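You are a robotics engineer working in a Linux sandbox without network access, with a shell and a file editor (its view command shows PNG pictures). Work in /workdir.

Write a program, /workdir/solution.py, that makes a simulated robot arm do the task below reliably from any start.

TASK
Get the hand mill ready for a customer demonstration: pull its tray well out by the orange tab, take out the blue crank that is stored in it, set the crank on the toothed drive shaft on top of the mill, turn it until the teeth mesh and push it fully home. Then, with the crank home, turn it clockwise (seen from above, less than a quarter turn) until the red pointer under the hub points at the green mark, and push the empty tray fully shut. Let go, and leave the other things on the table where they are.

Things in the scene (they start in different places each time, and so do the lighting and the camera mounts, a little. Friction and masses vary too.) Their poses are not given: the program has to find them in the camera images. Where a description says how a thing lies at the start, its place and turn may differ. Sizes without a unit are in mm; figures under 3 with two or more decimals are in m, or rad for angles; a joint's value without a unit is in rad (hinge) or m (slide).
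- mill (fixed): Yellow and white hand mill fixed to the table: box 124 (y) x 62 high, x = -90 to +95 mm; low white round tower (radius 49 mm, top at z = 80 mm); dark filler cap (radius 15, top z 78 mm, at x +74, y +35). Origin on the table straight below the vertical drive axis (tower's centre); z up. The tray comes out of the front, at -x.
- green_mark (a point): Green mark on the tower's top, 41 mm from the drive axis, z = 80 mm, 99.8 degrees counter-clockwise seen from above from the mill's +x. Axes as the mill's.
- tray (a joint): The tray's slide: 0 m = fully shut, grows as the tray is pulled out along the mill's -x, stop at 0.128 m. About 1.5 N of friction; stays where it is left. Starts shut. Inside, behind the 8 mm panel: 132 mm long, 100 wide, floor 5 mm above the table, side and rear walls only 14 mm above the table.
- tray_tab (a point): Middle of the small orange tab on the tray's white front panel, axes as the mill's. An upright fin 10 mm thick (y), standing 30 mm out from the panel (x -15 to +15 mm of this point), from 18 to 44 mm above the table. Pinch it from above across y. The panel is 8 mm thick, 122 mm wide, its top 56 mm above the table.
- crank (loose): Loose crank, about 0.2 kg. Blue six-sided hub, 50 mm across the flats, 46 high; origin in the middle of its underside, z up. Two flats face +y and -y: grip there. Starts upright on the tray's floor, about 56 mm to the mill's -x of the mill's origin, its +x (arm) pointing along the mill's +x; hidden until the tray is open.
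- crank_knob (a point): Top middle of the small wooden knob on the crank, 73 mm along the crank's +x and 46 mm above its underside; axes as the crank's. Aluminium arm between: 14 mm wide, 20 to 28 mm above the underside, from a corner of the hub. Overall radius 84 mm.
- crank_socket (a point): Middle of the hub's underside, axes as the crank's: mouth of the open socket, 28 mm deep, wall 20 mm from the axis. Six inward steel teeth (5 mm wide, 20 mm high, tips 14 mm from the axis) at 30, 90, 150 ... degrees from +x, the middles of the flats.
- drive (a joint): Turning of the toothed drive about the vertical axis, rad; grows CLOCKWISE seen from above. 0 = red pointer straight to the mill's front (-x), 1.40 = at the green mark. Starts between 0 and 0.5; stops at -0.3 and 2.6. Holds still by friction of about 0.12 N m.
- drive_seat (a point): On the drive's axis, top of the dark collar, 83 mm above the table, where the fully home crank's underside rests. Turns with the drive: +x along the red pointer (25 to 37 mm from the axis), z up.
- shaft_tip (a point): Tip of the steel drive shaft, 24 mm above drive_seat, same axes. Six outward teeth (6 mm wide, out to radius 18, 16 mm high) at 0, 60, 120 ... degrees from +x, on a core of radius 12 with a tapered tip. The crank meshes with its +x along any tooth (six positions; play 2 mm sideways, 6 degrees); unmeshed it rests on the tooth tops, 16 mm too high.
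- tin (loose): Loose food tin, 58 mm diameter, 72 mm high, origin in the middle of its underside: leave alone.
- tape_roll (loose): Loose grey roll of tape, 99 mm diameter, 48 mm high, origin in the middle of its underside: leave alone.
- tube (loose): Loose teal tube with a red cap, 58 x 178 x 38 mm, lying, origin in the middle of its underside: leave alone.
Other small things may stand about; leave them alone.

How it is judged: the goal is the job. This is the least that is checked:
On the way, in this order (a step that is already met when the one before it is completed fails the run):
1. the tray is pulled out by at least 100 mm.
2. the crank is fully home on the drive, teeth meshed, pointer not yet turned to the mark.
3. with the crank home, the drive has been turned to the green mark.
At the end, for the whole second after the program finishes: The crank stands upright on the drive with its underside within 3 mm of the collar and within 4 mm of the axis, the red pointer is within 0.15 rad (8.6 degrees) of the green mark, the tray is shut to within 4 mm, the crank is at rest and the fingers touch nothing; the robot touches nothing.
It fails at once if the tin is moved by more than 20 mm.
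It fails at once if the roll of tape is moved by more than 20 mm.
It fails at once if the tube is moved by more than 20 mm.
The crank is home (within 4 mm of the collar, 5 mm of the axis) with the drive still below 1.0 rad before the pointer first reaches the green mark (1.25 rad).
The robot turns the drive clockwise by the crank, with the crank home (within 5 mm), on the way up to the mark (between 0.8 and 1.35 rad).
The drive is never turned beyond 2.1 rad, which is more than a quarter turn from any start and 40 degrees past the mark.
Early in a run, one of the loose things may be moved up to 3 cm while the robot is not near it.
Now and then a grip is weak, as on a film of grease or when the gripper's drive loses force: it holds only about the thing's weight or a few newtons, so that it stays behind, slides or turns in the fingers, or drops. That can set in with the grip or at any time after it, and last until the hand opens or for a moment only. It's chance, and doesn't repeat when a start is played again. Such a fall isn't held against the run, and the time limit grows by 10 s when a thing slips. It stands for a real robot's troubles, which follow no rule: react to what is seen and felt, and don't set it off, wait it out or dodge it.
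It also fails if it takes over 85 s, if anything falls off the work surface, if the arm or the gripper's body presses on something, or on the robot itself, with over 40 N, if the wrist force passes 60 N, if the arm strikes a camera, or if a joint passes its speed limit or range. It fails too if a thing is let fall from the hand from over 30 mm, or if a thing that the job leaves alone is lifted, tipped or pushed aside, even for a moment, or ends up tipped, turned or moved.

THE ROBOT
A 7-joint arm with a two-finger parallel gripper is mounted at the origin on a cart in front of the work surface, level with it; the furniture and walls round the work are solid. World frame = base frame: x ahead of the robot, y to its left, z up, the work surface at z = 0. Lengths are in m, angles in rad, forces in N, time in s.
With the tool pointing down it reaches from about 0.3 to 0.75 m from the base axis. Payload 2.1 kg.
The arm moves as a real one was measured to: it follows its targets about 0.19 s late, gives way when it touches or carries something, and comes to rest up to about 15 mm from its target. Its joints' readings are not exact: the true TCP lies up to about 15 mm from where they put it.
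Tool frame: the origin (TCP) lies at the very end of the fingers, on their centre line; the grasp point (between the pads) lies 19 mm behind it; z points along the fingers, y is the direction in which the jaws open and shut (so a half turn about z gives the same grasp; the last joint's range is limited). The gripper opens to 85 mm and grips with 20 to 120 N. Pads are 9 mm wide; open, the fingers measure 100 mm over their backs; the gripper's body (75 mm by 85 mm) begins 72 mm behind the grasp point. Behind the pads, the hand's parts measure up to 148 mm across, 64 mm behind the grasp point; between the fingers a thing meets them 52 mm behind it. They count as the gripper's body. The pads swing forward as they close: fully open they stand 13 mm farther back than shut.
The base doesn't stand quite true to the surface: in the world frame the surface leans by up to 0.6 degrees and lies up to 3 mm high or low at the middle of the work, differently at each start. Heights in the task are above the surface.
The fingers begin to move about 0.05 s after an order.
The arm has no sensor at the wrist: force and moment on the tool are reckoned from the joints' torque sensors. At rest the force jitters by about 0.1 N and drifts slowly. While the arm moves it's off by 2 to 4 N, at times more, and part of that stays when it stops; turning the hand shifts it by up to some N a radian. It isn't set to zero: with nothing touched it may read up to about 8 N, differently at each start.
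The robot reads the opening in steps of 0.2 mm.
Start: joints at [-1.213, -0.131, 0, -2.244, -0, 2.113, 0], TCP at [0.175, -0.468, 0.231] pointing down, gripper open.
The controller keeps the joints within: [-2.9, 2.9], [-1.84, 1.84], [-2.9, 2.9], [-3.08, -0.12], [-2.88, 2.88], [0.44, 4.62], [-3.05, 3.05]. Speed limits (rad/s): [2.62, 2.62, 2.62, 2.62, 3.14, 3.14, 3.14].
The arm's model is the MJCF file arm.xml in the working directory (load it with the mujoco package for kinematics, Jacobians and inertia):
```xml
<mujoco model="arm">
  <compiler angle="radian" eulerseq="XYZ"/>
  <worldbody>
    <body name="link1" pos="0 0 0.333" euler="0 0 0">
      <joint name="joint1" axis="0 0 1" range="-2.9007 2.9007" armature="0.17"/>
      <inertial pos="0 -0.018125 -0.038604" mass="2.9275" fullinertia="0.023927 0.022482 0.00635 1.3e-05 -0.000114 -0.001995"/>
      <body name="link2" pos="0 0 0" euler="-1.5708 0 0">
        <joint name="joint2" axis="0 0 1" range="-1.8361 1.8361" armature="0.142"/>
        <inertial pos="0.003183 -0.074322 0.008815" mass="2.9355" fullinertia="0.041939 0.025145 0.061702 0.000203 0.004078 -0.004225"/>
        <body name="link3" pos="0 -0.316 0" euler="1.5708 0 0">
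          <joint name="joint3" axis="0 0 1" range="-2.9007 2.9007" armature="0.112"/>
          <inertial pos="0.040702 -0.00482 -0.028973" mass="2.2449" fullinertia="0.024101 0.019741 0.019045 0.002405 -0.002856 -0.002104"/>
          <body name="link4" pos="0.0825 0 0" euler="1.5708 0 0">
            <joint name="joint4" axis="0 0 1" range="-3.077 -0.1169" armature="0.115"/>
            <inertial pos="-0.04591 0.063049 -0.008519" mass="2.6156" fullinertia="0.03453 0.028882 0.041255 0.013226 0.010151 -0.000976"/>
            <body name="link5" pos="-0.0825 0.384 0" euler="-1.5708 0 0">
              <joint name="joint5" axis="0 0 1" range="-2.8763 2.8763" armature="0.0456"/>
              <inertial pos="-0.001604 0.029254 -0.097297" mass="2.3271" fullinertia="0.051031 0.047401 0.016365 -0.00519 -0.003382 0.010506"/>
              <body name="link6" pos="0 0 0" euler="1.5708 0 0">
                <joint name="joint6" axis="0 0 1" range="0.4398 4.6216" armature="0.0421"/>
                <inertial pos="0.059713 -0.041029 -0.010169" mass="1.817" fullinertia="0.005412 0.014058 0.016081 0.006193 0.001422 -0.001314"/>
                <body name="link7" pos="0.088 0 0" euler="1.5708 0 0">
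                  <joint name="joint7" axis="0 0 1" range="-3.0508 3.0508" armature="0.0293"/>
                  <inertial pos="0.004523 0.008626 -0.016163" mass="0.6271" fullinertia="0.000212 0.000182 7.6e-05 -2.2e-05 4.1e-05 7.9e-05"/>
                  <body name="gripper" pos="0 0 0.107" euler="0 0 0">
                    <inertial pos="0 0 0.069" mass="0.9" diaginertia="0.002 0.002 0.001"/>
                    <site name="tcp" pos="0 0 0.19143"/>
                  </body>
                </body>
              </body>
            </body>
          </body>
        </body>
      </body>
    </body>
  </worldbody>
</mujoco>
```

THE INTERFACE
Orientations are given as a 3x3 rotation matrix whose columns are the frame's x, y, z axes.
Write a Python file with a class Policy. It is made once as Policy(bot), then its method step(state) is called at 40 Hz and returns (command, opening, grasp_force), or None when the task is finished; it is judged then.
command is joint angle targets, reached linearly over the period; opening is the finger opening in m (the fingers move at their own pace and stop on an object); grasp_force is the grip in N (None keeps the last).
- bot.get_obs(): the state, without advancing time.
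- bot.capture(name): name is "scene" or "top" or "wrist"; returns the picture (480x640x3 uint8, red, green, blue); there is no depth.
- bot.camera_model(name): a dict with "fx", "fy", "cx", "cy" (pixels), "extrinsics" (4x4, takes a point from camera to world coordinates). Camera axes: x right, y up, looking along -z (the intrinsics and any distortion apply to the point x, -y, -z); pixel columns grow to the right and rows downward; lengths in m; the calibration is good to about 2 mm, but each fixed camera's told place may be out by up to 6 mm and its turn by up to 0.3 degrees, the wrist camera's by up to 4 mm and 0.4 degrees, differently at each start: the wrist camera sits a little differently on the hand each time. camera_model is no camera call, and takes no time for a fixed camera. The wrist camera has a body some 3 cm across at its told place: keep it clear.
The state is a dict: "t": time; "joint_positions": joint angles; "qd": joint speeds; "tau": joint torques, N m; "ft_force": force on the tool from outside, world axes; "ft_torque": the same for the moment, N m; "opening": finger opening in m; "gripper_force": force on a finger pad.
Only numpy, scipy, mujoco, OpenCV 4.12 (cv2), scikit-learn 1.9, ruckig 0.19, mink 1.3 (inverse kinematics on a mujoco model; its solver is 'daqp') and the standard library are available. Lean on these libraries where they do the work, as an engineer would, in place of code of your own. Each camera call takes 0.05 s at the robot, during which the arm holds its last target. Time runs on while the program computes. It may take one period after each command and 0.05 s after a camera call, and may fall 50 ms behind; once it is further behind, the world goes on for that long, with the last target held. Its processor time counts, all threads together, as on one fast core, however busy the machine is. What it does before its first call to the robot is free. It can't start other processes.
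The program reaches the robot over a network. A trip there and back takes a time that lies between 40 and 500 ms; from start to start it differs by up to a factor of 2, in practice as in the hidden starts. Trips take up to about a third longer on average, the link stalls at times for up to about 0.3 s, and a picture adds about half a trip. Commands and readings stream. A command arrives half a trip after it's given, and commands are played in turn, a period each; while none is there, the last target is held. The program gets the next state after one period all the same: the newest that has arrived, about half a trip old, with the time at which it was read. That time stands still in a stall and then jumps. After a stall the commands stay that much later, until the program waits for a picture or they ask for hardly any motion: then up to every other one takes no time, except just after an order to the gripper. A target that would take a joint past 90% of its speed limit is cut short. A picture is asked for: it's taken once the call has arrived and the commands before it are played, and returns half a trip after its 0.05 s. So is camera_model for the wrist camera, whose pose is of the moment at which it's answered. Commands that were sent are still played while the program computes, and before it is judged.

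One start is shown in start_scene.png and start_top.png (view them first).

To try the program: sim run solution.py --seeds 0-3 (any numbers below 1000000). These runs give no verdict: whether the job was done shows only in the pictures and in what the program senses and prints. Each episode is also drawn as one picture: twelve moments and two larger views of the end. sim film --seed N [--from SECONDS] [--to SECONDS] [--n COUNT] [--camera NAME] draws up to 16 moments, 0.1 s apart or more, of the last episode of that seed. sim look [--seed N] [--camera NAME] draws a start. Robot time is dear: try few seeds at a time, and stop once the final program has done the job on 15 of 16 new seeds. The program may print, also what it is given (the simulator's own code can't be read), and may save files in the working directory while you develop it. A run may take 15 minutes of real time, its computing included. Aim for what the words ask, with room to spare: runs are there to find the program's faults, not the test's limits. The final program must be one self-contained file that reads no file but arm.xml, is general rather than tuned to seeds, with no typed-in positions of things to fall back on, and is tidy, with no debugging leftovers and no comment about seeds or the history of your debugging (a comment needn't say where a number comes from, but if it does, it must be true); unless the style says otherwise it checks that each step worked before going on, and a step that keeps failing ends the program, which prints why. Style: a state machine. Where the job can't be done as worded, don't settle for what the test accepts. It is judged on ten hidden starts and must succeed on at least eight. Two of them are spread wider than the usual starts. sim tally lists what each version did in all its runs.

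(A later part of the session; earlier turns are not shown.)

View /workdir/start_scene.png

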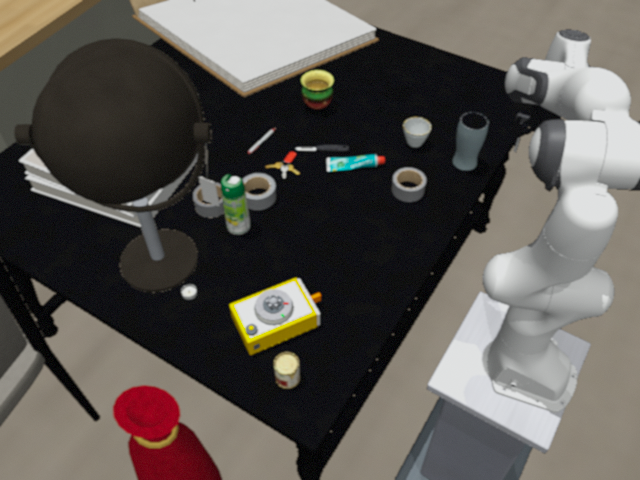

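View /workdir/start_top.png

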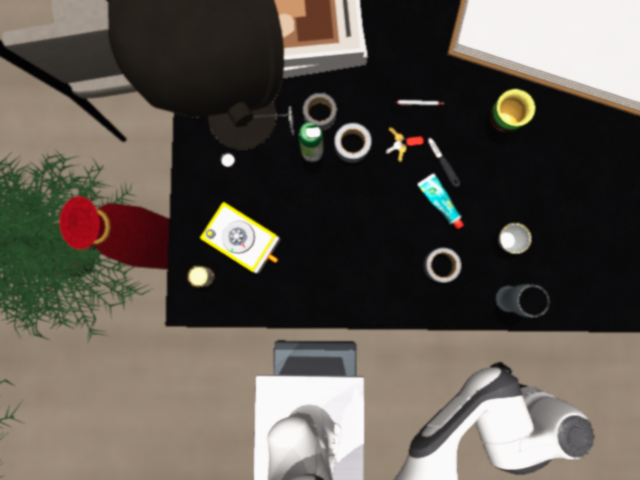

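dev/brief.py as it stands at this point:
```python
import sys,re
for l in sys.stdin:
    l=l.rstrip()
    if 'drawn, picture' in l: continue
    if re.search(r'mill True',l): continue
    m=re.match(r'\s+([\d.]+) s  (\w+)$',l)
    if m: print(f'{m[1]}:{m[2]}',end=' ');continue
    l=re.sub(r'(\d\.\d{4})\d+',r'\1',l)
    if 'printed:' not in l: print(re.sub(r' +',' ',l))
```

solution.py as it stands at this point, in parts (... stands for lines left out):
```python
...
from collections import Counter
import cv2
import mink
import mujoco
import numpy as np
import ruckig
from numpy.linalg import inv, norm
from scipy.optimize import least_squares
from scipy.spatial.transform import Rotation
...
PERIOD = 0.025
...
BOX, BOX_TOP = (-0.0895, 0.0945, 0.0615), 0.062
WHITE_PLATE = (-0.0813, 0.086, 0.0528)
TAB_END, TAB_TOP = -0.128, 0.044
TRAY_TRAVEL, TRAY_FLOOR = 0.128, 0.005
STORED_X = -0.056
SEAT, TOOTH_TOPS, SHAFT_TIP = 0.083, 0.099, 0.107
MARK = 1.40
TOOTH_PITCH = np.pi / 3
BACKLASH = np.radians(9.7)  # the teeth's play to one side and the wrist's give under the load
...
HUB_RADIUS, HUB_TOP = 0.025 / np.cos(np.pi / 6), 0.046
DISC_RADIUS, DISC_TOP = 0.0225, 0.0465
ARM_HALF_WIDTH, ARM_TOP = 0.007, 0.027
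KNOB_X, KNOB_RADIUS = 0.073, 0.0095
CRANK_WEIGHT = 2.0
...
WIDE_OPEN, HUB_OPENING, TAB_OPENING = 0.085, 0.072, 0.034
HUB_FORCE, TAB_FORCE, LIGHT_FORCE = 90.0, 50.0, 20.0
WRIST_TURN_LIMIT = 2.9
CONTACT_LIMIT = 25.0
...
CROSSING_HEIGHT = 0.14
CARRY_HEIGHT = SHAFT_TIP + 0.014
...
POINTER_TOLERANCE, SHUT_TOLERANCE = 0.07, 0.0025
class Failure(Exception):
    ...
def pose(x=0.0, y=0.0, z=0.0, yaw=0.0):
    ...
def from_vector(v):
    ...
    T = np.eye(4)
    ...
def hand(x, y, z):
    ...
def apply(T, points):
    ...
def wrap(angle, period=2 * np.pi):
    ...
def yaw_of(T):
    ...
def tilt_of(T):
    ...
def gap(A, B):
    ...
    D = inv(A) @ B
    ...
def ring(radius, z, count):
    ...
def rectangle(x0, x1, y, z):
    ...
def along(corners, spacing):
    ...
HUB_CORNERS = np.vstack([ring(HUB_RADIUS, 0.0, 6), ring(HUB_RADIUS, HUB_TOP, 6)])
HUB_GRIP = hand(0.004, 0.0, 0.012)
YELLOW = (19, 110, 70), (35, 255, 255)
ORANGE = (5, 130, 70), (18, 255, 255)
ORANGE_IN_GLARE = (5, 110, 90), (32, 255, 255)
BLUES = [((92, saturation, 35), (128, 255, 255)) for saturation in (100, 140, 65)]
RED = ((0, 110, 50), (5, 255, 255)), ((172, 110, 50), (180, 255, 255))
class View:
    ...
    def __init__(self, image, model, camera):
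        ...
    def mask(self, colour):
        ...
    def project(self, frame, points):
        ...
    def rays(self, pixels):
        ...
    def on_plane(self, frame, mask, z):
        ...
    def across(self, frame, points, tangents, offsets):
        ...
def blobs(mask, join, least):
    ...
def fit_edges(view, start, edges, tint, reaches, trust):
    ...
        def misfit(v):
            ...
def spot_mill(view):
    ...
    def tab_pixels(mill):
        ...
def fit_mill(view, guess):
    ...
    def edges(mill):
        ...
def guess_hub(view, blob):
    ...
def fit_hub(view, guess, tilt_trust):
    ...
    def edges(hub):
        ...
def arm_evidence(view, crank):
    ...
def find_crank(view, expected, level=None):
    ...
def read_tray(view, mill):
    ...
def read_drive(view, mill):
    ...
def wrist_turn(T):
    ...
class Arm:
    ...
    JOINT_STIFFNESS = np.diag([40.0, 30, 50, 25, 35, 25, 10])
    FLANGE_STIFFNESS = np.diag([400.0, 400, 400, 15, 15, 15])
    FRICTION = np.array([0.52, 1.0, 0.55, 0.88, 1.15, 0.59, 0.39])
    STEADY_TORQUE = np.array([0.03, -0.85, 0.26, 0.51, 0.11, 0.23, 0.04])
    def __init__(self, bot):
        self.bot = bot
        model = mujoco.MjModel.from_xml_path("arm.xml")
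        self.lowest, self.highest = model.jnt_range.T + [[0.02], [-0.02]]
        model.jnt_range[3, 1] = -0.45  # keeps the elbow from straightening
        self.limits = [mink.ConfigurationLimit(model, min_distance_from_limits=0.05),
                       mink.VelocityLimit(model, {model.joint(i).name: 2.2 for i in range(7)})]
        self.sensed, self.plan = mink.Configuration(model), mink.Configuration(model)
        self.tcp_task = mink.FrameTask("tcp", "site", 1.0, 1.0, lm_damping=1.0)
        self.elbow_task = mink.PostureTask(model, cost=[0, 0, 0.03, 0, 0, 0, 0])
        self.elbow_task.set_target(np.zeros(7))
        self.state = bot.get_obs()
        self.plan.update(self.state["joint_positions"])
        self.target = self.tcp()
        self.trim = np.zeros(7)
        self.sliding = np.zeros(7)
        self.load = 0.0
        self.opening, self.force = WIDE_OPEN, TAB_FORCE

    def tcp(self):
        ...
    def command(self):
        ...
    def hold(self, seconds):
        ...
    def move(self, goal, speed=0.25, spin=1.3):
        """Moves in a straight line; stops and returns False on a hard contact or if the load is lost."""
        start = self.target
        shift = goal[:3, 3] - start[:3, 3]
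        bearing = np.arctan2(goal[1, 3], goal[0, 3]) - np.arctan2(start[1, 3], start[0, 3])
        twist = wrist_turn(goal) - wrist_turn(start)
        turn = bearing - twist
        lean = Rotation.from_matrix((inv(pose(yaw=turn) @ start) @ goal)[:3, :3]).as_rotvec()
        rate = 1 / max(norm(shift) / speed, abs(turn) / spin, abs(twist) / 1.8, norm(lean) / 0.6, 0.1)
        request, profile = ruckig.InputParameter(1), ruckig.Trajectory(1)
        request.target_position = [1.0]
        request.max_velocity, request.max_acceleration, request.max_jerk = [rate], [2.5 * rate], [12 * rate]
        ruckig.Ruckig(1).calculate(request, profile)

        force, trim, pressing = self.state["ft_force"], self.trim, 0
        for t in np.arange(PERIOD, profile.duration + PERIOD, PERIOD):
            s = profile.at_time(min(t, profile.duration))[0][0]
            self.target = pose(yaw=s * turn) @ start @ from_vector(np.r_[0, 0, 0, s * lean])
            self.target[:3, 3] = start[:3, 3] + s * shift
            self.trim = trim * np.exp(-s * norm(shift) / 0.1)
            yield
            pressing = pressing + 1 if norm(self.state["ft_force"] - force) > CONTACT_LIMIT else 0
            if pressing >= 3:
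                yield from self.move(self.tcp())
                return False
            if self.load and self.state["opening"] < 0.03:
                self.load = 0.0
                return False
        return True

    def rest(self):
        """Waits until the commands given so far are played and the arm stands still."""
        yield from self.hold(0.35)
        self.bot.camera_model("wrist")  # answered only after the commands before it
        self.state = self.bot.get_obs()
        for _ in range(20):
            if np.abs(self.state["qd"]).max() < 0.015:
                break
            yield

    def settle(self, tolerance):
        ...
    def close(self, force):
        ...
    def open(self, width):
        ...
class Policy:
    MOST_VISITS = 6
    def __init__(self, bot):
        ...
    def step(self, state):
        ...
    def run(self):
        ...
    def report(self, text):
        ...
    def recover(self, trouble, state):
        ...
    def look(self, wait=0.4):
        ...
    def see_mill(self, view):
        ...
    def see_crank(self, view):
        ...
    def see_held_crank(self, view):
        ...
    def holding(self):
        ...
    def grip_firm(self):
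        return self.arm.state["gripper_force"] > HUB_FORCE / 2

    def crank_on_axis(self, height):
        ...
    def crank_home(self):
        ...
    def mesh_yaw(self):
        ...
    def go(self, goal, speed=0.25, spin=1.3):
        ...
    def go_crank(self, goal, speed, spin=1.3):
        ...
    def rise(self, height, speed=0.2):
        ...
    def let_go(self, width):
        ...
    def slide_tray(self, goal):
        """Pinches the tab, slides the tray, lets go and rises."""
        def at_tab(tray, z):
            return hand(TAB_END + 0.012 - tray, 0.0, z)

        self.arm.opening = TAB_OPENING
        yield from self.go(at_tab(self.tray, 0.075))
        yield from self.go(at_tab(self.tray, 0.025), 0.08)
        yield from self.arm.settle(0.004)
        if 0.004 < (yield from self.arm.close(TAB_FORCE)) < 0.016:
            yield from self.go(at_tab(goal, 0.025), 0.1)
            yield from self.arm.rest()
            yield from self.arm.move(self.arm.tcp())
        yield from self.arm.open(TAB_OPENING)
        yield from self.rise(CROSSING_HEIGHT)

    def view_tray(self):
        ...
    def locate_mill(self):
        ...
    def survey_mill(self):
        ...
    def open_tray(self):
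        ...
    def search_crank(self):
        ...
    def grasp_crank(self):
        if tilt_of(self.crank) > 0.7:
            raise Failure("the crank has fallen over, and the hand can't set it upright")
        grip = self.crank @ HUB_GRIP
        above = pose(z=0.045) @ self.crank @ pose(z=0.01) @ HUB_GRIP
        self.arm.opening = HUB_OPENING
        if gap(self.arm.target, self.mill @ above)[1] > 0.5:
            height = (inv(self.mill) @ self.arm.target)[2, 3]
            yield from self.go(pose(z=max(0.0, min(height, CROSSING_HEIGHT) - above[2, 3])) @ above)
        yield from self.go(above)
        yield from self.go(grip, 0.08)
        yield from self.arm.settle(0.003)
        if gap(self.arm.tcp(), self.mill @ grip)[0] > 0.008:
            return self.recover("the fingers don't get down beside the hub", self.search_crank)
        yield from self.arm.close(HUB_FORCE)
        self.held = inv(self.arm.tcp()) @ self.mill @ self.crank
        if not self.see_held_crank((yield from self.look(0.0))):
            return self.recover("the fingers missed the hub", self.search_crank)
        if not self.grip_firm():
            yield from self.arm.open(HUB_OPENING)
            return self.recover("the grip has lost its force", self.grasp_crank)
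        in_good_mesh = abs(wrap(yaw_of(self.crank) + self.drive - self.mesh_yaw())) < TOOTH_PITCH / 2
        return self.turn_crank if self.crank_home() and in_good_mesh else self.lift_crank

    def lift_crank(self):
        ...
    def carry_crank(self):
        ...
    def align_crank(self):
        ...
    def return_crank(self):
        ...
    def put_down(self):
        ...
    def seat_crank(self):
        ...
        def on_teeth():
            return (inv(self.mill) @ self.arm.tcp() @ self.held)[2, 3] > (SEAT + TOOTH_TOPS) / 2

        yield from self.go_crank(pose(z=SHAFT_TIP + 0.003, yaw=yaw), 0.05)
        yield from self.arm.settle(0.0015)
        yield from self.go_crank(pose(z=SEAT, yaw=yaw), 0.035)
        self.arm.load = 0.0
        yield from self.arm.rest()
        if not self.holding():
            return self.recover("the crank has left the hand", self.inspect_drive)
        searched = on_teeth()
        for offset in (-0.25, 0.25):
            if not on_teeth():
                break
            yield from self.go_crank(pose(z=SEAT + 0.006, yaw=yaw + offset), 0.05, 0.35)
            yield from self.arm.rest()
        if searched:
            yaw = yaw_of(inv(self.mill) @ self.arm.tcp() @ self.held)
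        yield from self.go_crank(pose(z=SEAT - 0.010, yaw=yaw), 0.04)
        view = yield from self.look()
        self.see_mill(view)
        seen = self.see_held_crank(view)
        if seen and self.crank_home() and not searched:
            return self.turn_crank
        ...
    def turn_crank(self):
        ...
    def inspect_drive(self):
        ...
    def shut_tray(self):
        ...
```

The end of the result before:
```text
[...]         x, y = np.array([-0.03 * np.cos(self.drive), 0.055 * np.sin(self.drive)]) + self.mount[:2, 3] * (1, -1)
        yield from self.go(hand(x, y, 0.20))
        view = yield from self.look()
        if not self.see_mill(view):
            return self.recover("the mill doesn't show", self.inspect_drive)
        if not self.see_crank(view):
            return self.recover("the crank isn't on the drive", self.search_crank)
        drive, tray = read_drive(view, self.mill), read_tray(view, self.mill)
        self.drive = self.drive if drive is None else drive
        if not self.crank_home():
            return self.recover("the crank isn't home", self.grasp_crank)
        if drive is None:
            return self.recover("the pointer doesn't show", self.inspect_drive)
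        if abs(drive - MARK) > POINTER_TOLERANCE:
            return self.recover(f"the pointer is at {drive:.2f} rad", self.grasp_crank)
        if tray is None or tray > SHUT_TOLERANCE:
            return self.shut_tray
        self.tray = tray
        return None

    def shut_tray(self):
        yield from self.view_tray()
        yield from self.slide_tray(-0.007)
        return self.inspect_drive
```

```bash
cd /workdir; python - <<'E'
s=open('solution.py').read()
def rep(a,b):
    global s
    assert s.count(a)==1,a
    s=s.replace(a,b)
rep("> HUB_FORCE / 2","> 0.4 * HUB_FORCE")
rep('''        yield from self.go(at_tab(self.tray, 0.025), 0.08)
        yield from self.arm.settle(0.004)
        if 0.004 < (yield from self.arm.close(TAB_FORCE)) < 0.016:
            yield from self.go(at_tab(goal, 0.025), 0.1)
            yield from self.arm.rest()
            yield from self.arm.move(self.arm.tcp())
''','''        if (yield from self.go(at_tab(self.tray, 0.025), 0.08)):
            yield from self.arm.settle(0.004)
            if 0.004 < (yield from self.arm.close(TAB_FORCE)) < 0.016:
                yield from self.go(at_tab(goal, 0.025), 0.1)
                yield from self.arm.rest()
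                yield from self.arm.relax()
''')
rep('''        yield from self.go(grip, 0.08)
        yield from self.arm.settle(0.003)
''','''        if (yield from self.go(grip, 0.08)):
            yield from self.arm.settle(0.003)
''')
s=s.replace("self.arm.move(self.arm.tcp())","self.arm.relax()").replace("yield from self.move(self.tcp())","yield from self.relax()")
rep('''    def rest(self):''','''    def relax(self):
        """Stops pushing, by taking the target back to where the TCP is."""
        yield from self.move(self.tcp())

    def rest(self):''')
rep('''        self.trim = np.zeros(7)
        self.sliding = np.zeros(7)
        self.load = 0.0
''','''        self.trim = np.zeros(7)     # joint corrections found by settle()
        self.sliding = np.zeros(7)  # the way each joint last moved, -1 to 1
        self.load = 0.0             # weight in the hand
''')
open('solution.py','w').write(s)
E
sim run solution.py --seeds 200-207 | python dev/brief.py
```

```text
seed 200: ran (47.74 s, 0.05 s of it while the program computed)
 peaks (forces smoothed over 0.04 s; joint_speed as a share of its limit): {'wrist_N': 9.07, 'joint_speed': 0.47}
0.1:locate_mill 0.1:survey_mill 3.3:open_tray 13.6:grasp_crank 17.3:lift_crank 18.9:carry_crank 21.2:align_crank 21.9:seat_crank 26.8:turn_crank 30.5:inspect_drive 33.6:shut_tray 44.0:inspect_drive  46.4 s done: pointer at 1.40 rad, tray -0.6 mm out
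seed 201: ran (47.67 s, 0.05 s of it while the program computed)
 peaks (forces smoothed over 0.04 s; joint_speed as a share of its limit): {'wrist_N': 7.76, 'joint_speed': 0.39}
0.1:locate_mill 0.1:survey_mill 3.6:open_tray 13.6:grasp_crank 17.3:lift_crank 18.9:carry_crank 21.1:align_crank 21.8:seat_crank 27.7:turn_crank 30.9:inspect_drive 34.0:shut_tray 44.1:inspect_drive  46.3 s done: pointer at 1.40 rad, tray 0.2 mm out
seed 202: ran (47.96 s, 0.05 s of it while the program computed)
 peaks (forces smoothed over 0.04 s; joint_speed as a share of its limit): {'wrist_N': 10.13, 'joint_speed': 0.44}
0.1:locate_mill 0.1:survey_mill 3.3:open_tray 13.6:grasp_crank 17.4:lift_crank 19.0:carry_crank 21.2:align_crank 22.0:seat_crank 27.1:turn_crank 30.8:inspect_drive 33.9:shut_tray 44.2:inspect_drive  46.5 s done: pointer at 1.40 rad, tray 0.2 mm out
seed 203: ran (45.25 s, 0.05 s of it while the program computed)
 peaks (forces smoothed over 0.04 s; joint_speed as a share of its limit): {'wrist_N': 9.09, 'joint_speed': 0.47}
0.1:locate_mill 0.1:survey_mill 3.1:open_tray 12.9:grasp_crank 16.4:lift_crank 17.9:carry_crank 20.2:align_crank 20.8:seat_crank 25.6:turn_crank 28.8:inspect_drive 31.8:shut_tray 41.6:inspect_drive  43.8 s done: pointer at 1.40 rad, tray -0.6 mm out
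seed 204: ran (45.9 s, 0.1 s of it while the program computed)
 peaks (forces smoothed over 0.04 s; joint_speed as a share of its limit): {'wrist_N': 10.09, 'joint_speed': 0.47}
0.1:locate_mill 0.1:survey_mill 3.4:open_tray 13.1:grasp_crank 17.6:lift_crank 19.1:carry_crank 21.3:align_crank 22.0:seat_crank 26.6:turn_crank 29.7:inspect_drive 32.6:shut_tray 42.4:inspect_drive  44.5 s done: pointer at 1.40 rad, tray -0.5 mm out
seed 205: ran (46.22 s, 0.12 s of it while the program computed)
 peaks (forces smoothed over 0.04 s; joint_speed as a share of its limit): {'wrist_N': 9.56, 'joint_speed': 0.48}
0.1:locate_mill 0.1:survey_mill 3.0:open_tray 12.9:grasp_crank 16.5:lift_crank 18.1:carry_crank 20.3:align_crank 20.9:seat_crank 26.2:turn_crank 29.7:inspect_drive 32.7:shut_tray 42.7:inspect_drive  44.9 s done: pointer at 1.40 rad, tray 0.2 mm out
seed 206: ran (45.88 s, 0.15 s of it while the program computed)
 peaks (forces smoothed over 0.04 s; joint_speed as a share of its limit): {'wrist_N': 9.11, 'joint_speed': 0.45}
0.1:locate_mill 0.1:survey_mill 3.4:open_tray 13.2:grasp_crank 16.8:lift_crank 18.4:carry_crank 20.6:align_crank 21.3:seat_crank 26.0:turn_crank 29.4:inspect_drive 32.4:shut_tray 42.3:inspect_drive  44.5 s done: pointer at 1.39 rad, tray 0.0 mm out
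seed 207: ran (45.4 s, 0.05 s of it while the program computed)
 peaks (forces smoothed over 0.04 s; joint_speed as a share of its limit): {'wrist_N': 10.41, 'joint_speed': 0.41}
0.1:locate_mill 0.1:survey_mill 3.2:open_tray 13.0:grasp_crank 16.5:lift_crank 18.0:carry_crank 20.3:align_crank 20.9:seat_crank 25.6:turn_crank 29.0:inspect_drive 32.0:shut_tray 41.9:inspect_drive  44.0 s done: pointer at 1.39 rad, tray -0.3 mm out
8 run
```

```bash
cd /workdir; sim run solution.py --seeds 208-215 | python dev/brief.py; python - <<'E'
import cv2,numpy as np,glob
F=[glob.glob(f'pics/film_*_{s}.png')[0] for s in range(200,216)]
I=[cv2.imread(f) for f in F]
W=[np.hstack([i[675+30:675+290,290:480],cv2.resize(i[675+110:675+340,600+130:600+560],(480,260))[:,:290]]) for i in I]
cv2.imwrite('m.png',np.vstack([np.hstack(W[i:i+4]) for i in range(0,16,4)]))
E
```

View /workdir/m.png

```text
seed 208: ran (47.68 s, 0.05 s of it while the program computed)
 peaks (forces smoothed over 0.04 s; joint_speed as a share of its limit): {'wrist_N': 11.73, 'joint_speed': 0.45}
0.1:locate_mill 0.1:survey_mill 3.5:open_tray 13.6:grasp_crank 17.4:lift_crank 19.0:carry_crank 21.3:align_crank 22.0:seat_crank 26.9:turn_crank 30.7:inspect_drive 33.8:shut_tray 44.0:inspect_drive  46.3 s done: pointer at 1.39 rad, tray -0.6 mm out
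seed 209: ran (48.38 s, 0.05 s of it while the program computed)
 peaks (forces smoothed over 0.04 s; joint_speed as a share of its limit): {'wrist_N': 8.81, 'joint_speed': 0.51}
0.1:locate_mill 0.1:survey_mill 3.7:open_tray 13.8:grasp_crank 17.6:lift_crank 19.2:carry_crank 21.9:align_crank 22.7:seat_crank 27.8:turn_crank 31.5:inspect_drive 34.6:shut_tray 44.8:inspect_drive  47.0 s done: pointer at 1.40 rad, tray -0.4 mm out
seed 210: ran (44.61 s, 0.1 s of it while the program computed)
 peaks (forces smoothed over 0.04 s; joint_speed as a share of its limit): {'wrist_N': 9.46, 'joint_speed': 0.38}
0.1:locate_mill 0.1:survey_mill 3.2:open_tray 12.8:grasp_crank 16.3:lift_crank 17.8:carry_crank 20.0:align_crank 20.6:seat_crank 25.3:turn_crank 28.5:inspect_drive 31.4:shut_tray 41.2:inspect_drive  43.3 s done: pointer at 1.39 rad, tray -0.1 mm out
seed 211: ran (46.91 s, 0.05 s of it while the program computed)
 peaks (forces smoothed over 0.04 s; joint_speed as a share of its limit): {'wrist_N': 8.71, 'joint_speed': 0.39}
0.1:locate_mill 0.1:survey_mill 3.1:open_tray 13.1:grasp_crank 16.7:lift_crank 18.2:carry_crank 20.4:align_crank 21.1:seat_crank 26.4:turn_crank 30.1:inspect_drive 33.1:shut_tray 43.2:inspect_drive  45.5 s done: pointer at 1.40 rad, tray -0.4 mm out
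seed 212: ran (45.16 s, 0.1 s of it while the program computed)
 peaks (forces smoothed over 0.04 s; joint_speed as a share of its limit): {'wrist_N': 9.63, 'joint_speed': 0.39}
0.1:locate_mill 0.1:survey_mill 2.8:open_tray 12.5:grasp_crank 15.9:lift_crank 17.4:carry_crank 19.7:align_crank 20.3:seat_crank 25.4:turn_crank 28.9:inspect_drive 31.8:shut_tray 41.6:inspect_drive  43.8 s done: pointer at 1.38 rad, tray 0.1 mm out
seed 213: ran (47.36 s)
 peaks (forces smoothed over 0.04 s; joint_speed as a share of its limit): {'wrist_N': 7.57, 'joint_speed': 0.41}
0.1:locate_mill 0.1:survey_mill 3.4:open_tray 13.4:grasp_crank 17.1:lift_crank 18.6:carry_crank 20.9:align_crank 21.6:seat_crank 27.0:turn_crank 30.6:inspect_drive 33.6:shut_tray 43.8:inspect_drive  46.0 s done: pointer at 1.42 rad, tray 0.4 mm out
seed 214: ran (46.06 s, 0.05 s of it while the program computed)
 peaks (forces smoothed over 0.04 s; joint_speed as a share of its limit): {'wrist_N': 7.4, 'joint_speed': 0.36}
0.1:locate_mill 0.1:survey_mill 3.1:open_tray 12.9:grasp_crank 16.5:lift_crank 18.0:carry_crank 20.2:align_crank 20.9:seat_crank 26.2:turn_crank 29.6:inspect_drive 32.6:shut_tray 42.5:inspect_drive  44.6 s done: pointer at 1.39 rad, tray -0.0 mm out
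seed 215: ran (45.18 s)
 peaks (forces smoothed over 0.04 s; joint_speed as a share of its limit): {'wrist_N': 9.4, 'joint_speed': 0.37}
0.1:locate_mill 0.1:survey_mill 2.9:open_tray 12.5:grasp_crank 16.0:lift_crank 17.5:carry_crank 19.7:align_crank 20.3:seat_crank 25.9:turn_crank 29.1:inspect_drive 32.0:shut_tray 41.7:inspect_drive  43.8 s done: pointer at 1.42 rad, tray 0.3 mm out
8 run
```

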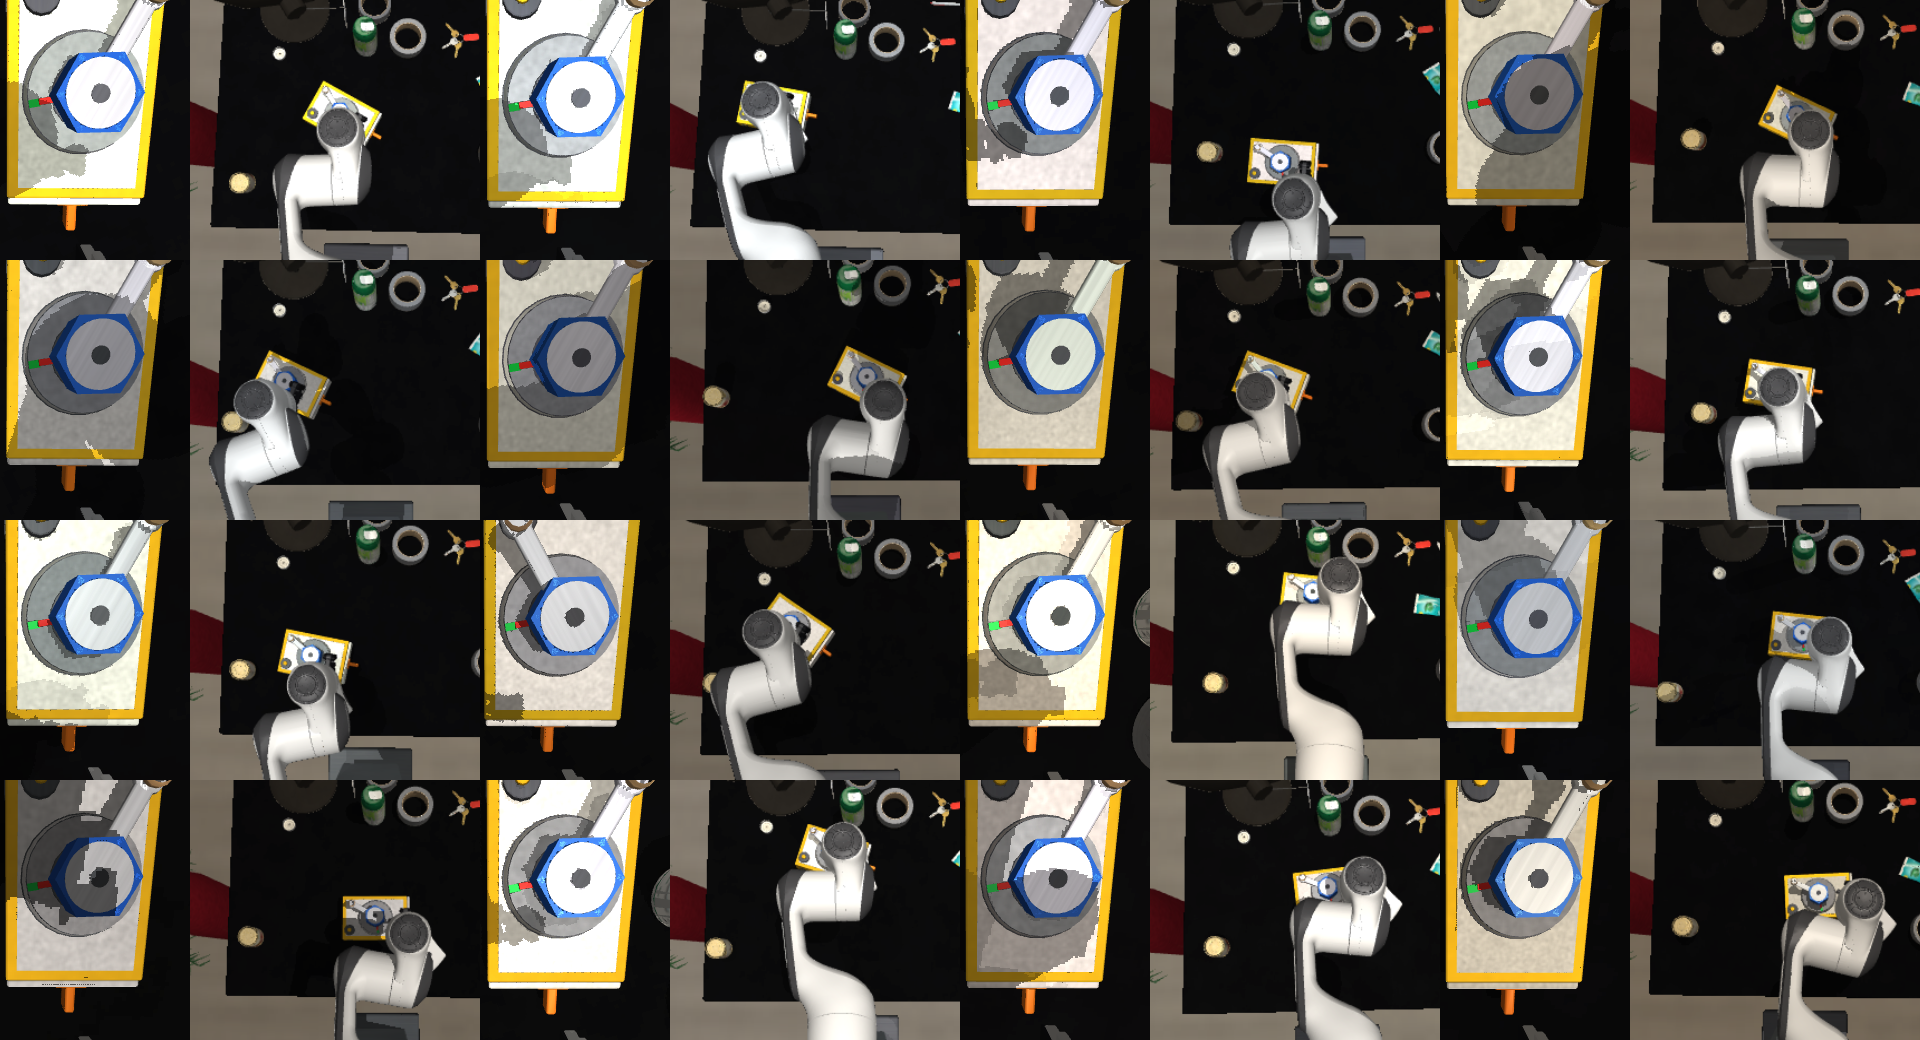

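```bash
cd /workdir; python - <<'E'
import cv2,numpy as np,glob
W=[]
for s in range(200,216):
    i=cv2.imread(glob.glob(f'pics/film_*_{s}.png')[0]);a=i[:225,:300];b=i[450:675,900:1200]
    g=lambda x:cv2.cvtColor(x,cv2.COLOR_BGR2GRAY)
    W.append(cv2.resize(np.dstack([g(b),g(b),g(a)])[20:200,40:260],None,fx=2.15,fy=2.15,interpolation=cv2.INTER_CUBIC))
cv2.imwrite('m.png',np.vstack([np.hstack(W[i:i+4]) for i in range(0,16,4)]))
E
sim film --seed 210 --from 4 --to 42 --n 16 --camera wrist; sim tally; grep -n -i -E "seed|debug|pickle|open\(" solution.py
```

View /workdir/m.png

```text
picture: /workdir/pics/part_3_210.png
versions 1-3: 4 runs
version 4, dev/p3.py: 1 runs, on seeds 1; peak wrist force 8 N, highest fall 0 mm, largest shift of a thing to be left alone 0 mm
version 5, dev/run.py: 1 runs, on seeds 120; peak wrist force 10 N, highest fall 0 mm, largest shift of a thing to be left alone 0 mm
version 6, dev/run.py: 4 runs, on seeds 0-3; peak wrist force 15 N, highest fall 0 mm, largest shift of a thing to be left alone 0 mm
version 7, dev/run.py: 8 runs, on seeds 4-7,101,108,112,127; peak wrist force 14 N, highest fall 3 mm, largest shift of a thing to be left alone 0 mm
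version 8, dev/rund.py: 1 runs, on seeds 8; peak wrist force 29 N, highest fall 40 mm, largest shift of a thing to be left alone 0 mm
version 9, dev/rund.py: 1 runs, on seeds 9; peak wrist force 8 N, highest fall 56 mm, largest shift of a thing to be left alone 0 mm
version 10, dev/rund.py: 1 runs, on seeds 10; peak wrist force 10 N, highest fall 11 mm, largest shift of a thing to be left alone 0 mm
version 11, dev/rund.py: 1 runs, on seeds 11; peak wrist force 12 N, highest fall 0 mm, largest shift of a thing to be left alone 0 mm
version 12, dev/rund.py: 1 runs, on seeds 12; peak wrist force 9 N, highest fall 0 mm, largest shift of a thing to be left alone 0 mm
version 13, dev/rund.py: 1 runs, on seeds 13; peak wrist force 12 N, highest fall 0 mm, largest shift of a thing to be left alone 0 mm
version 14, dev/rund.py: 1 runs, on seeds 14; peak wrist force 8 N, highest fall 35 mm, largest shift of a thing to be left alone 0 mm
version 15, solution.py as it stands: 16 runs, on seeds 200-215; peak wrist force 12 N, highest fall 0 mm, largest shift of a thing to be left alone 0 mm
474:    def open(self, width):
595:        yield from self.arm.open(width)
611:        yield from self.arm.open(TAB_OPENING)
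696:            yield from self.arm.open(HUB_OPENING)
```

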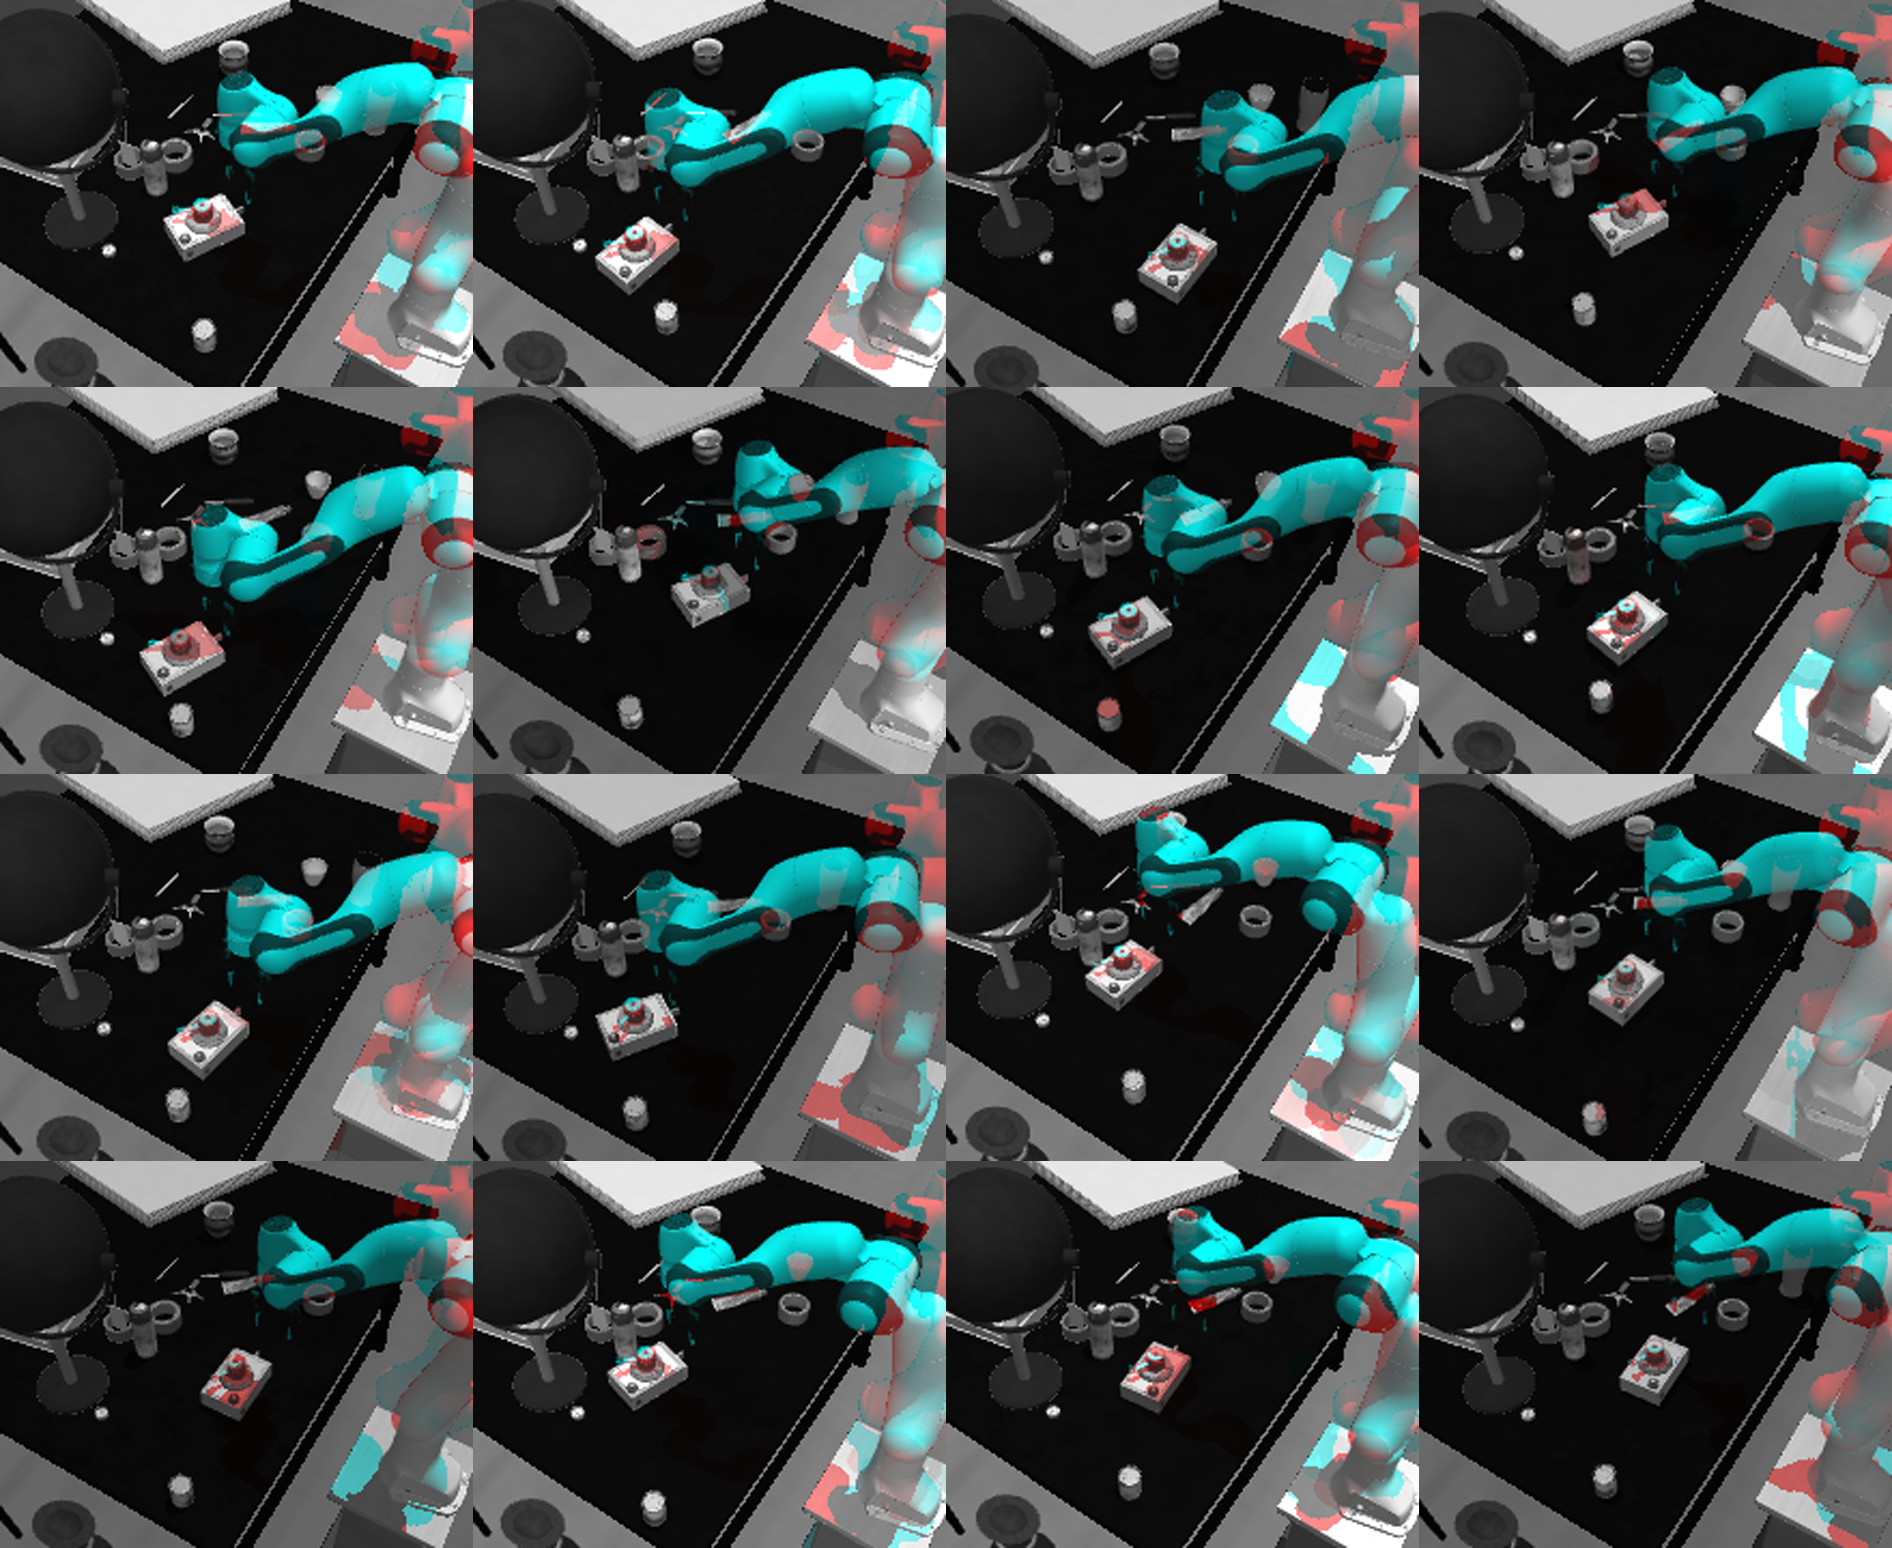

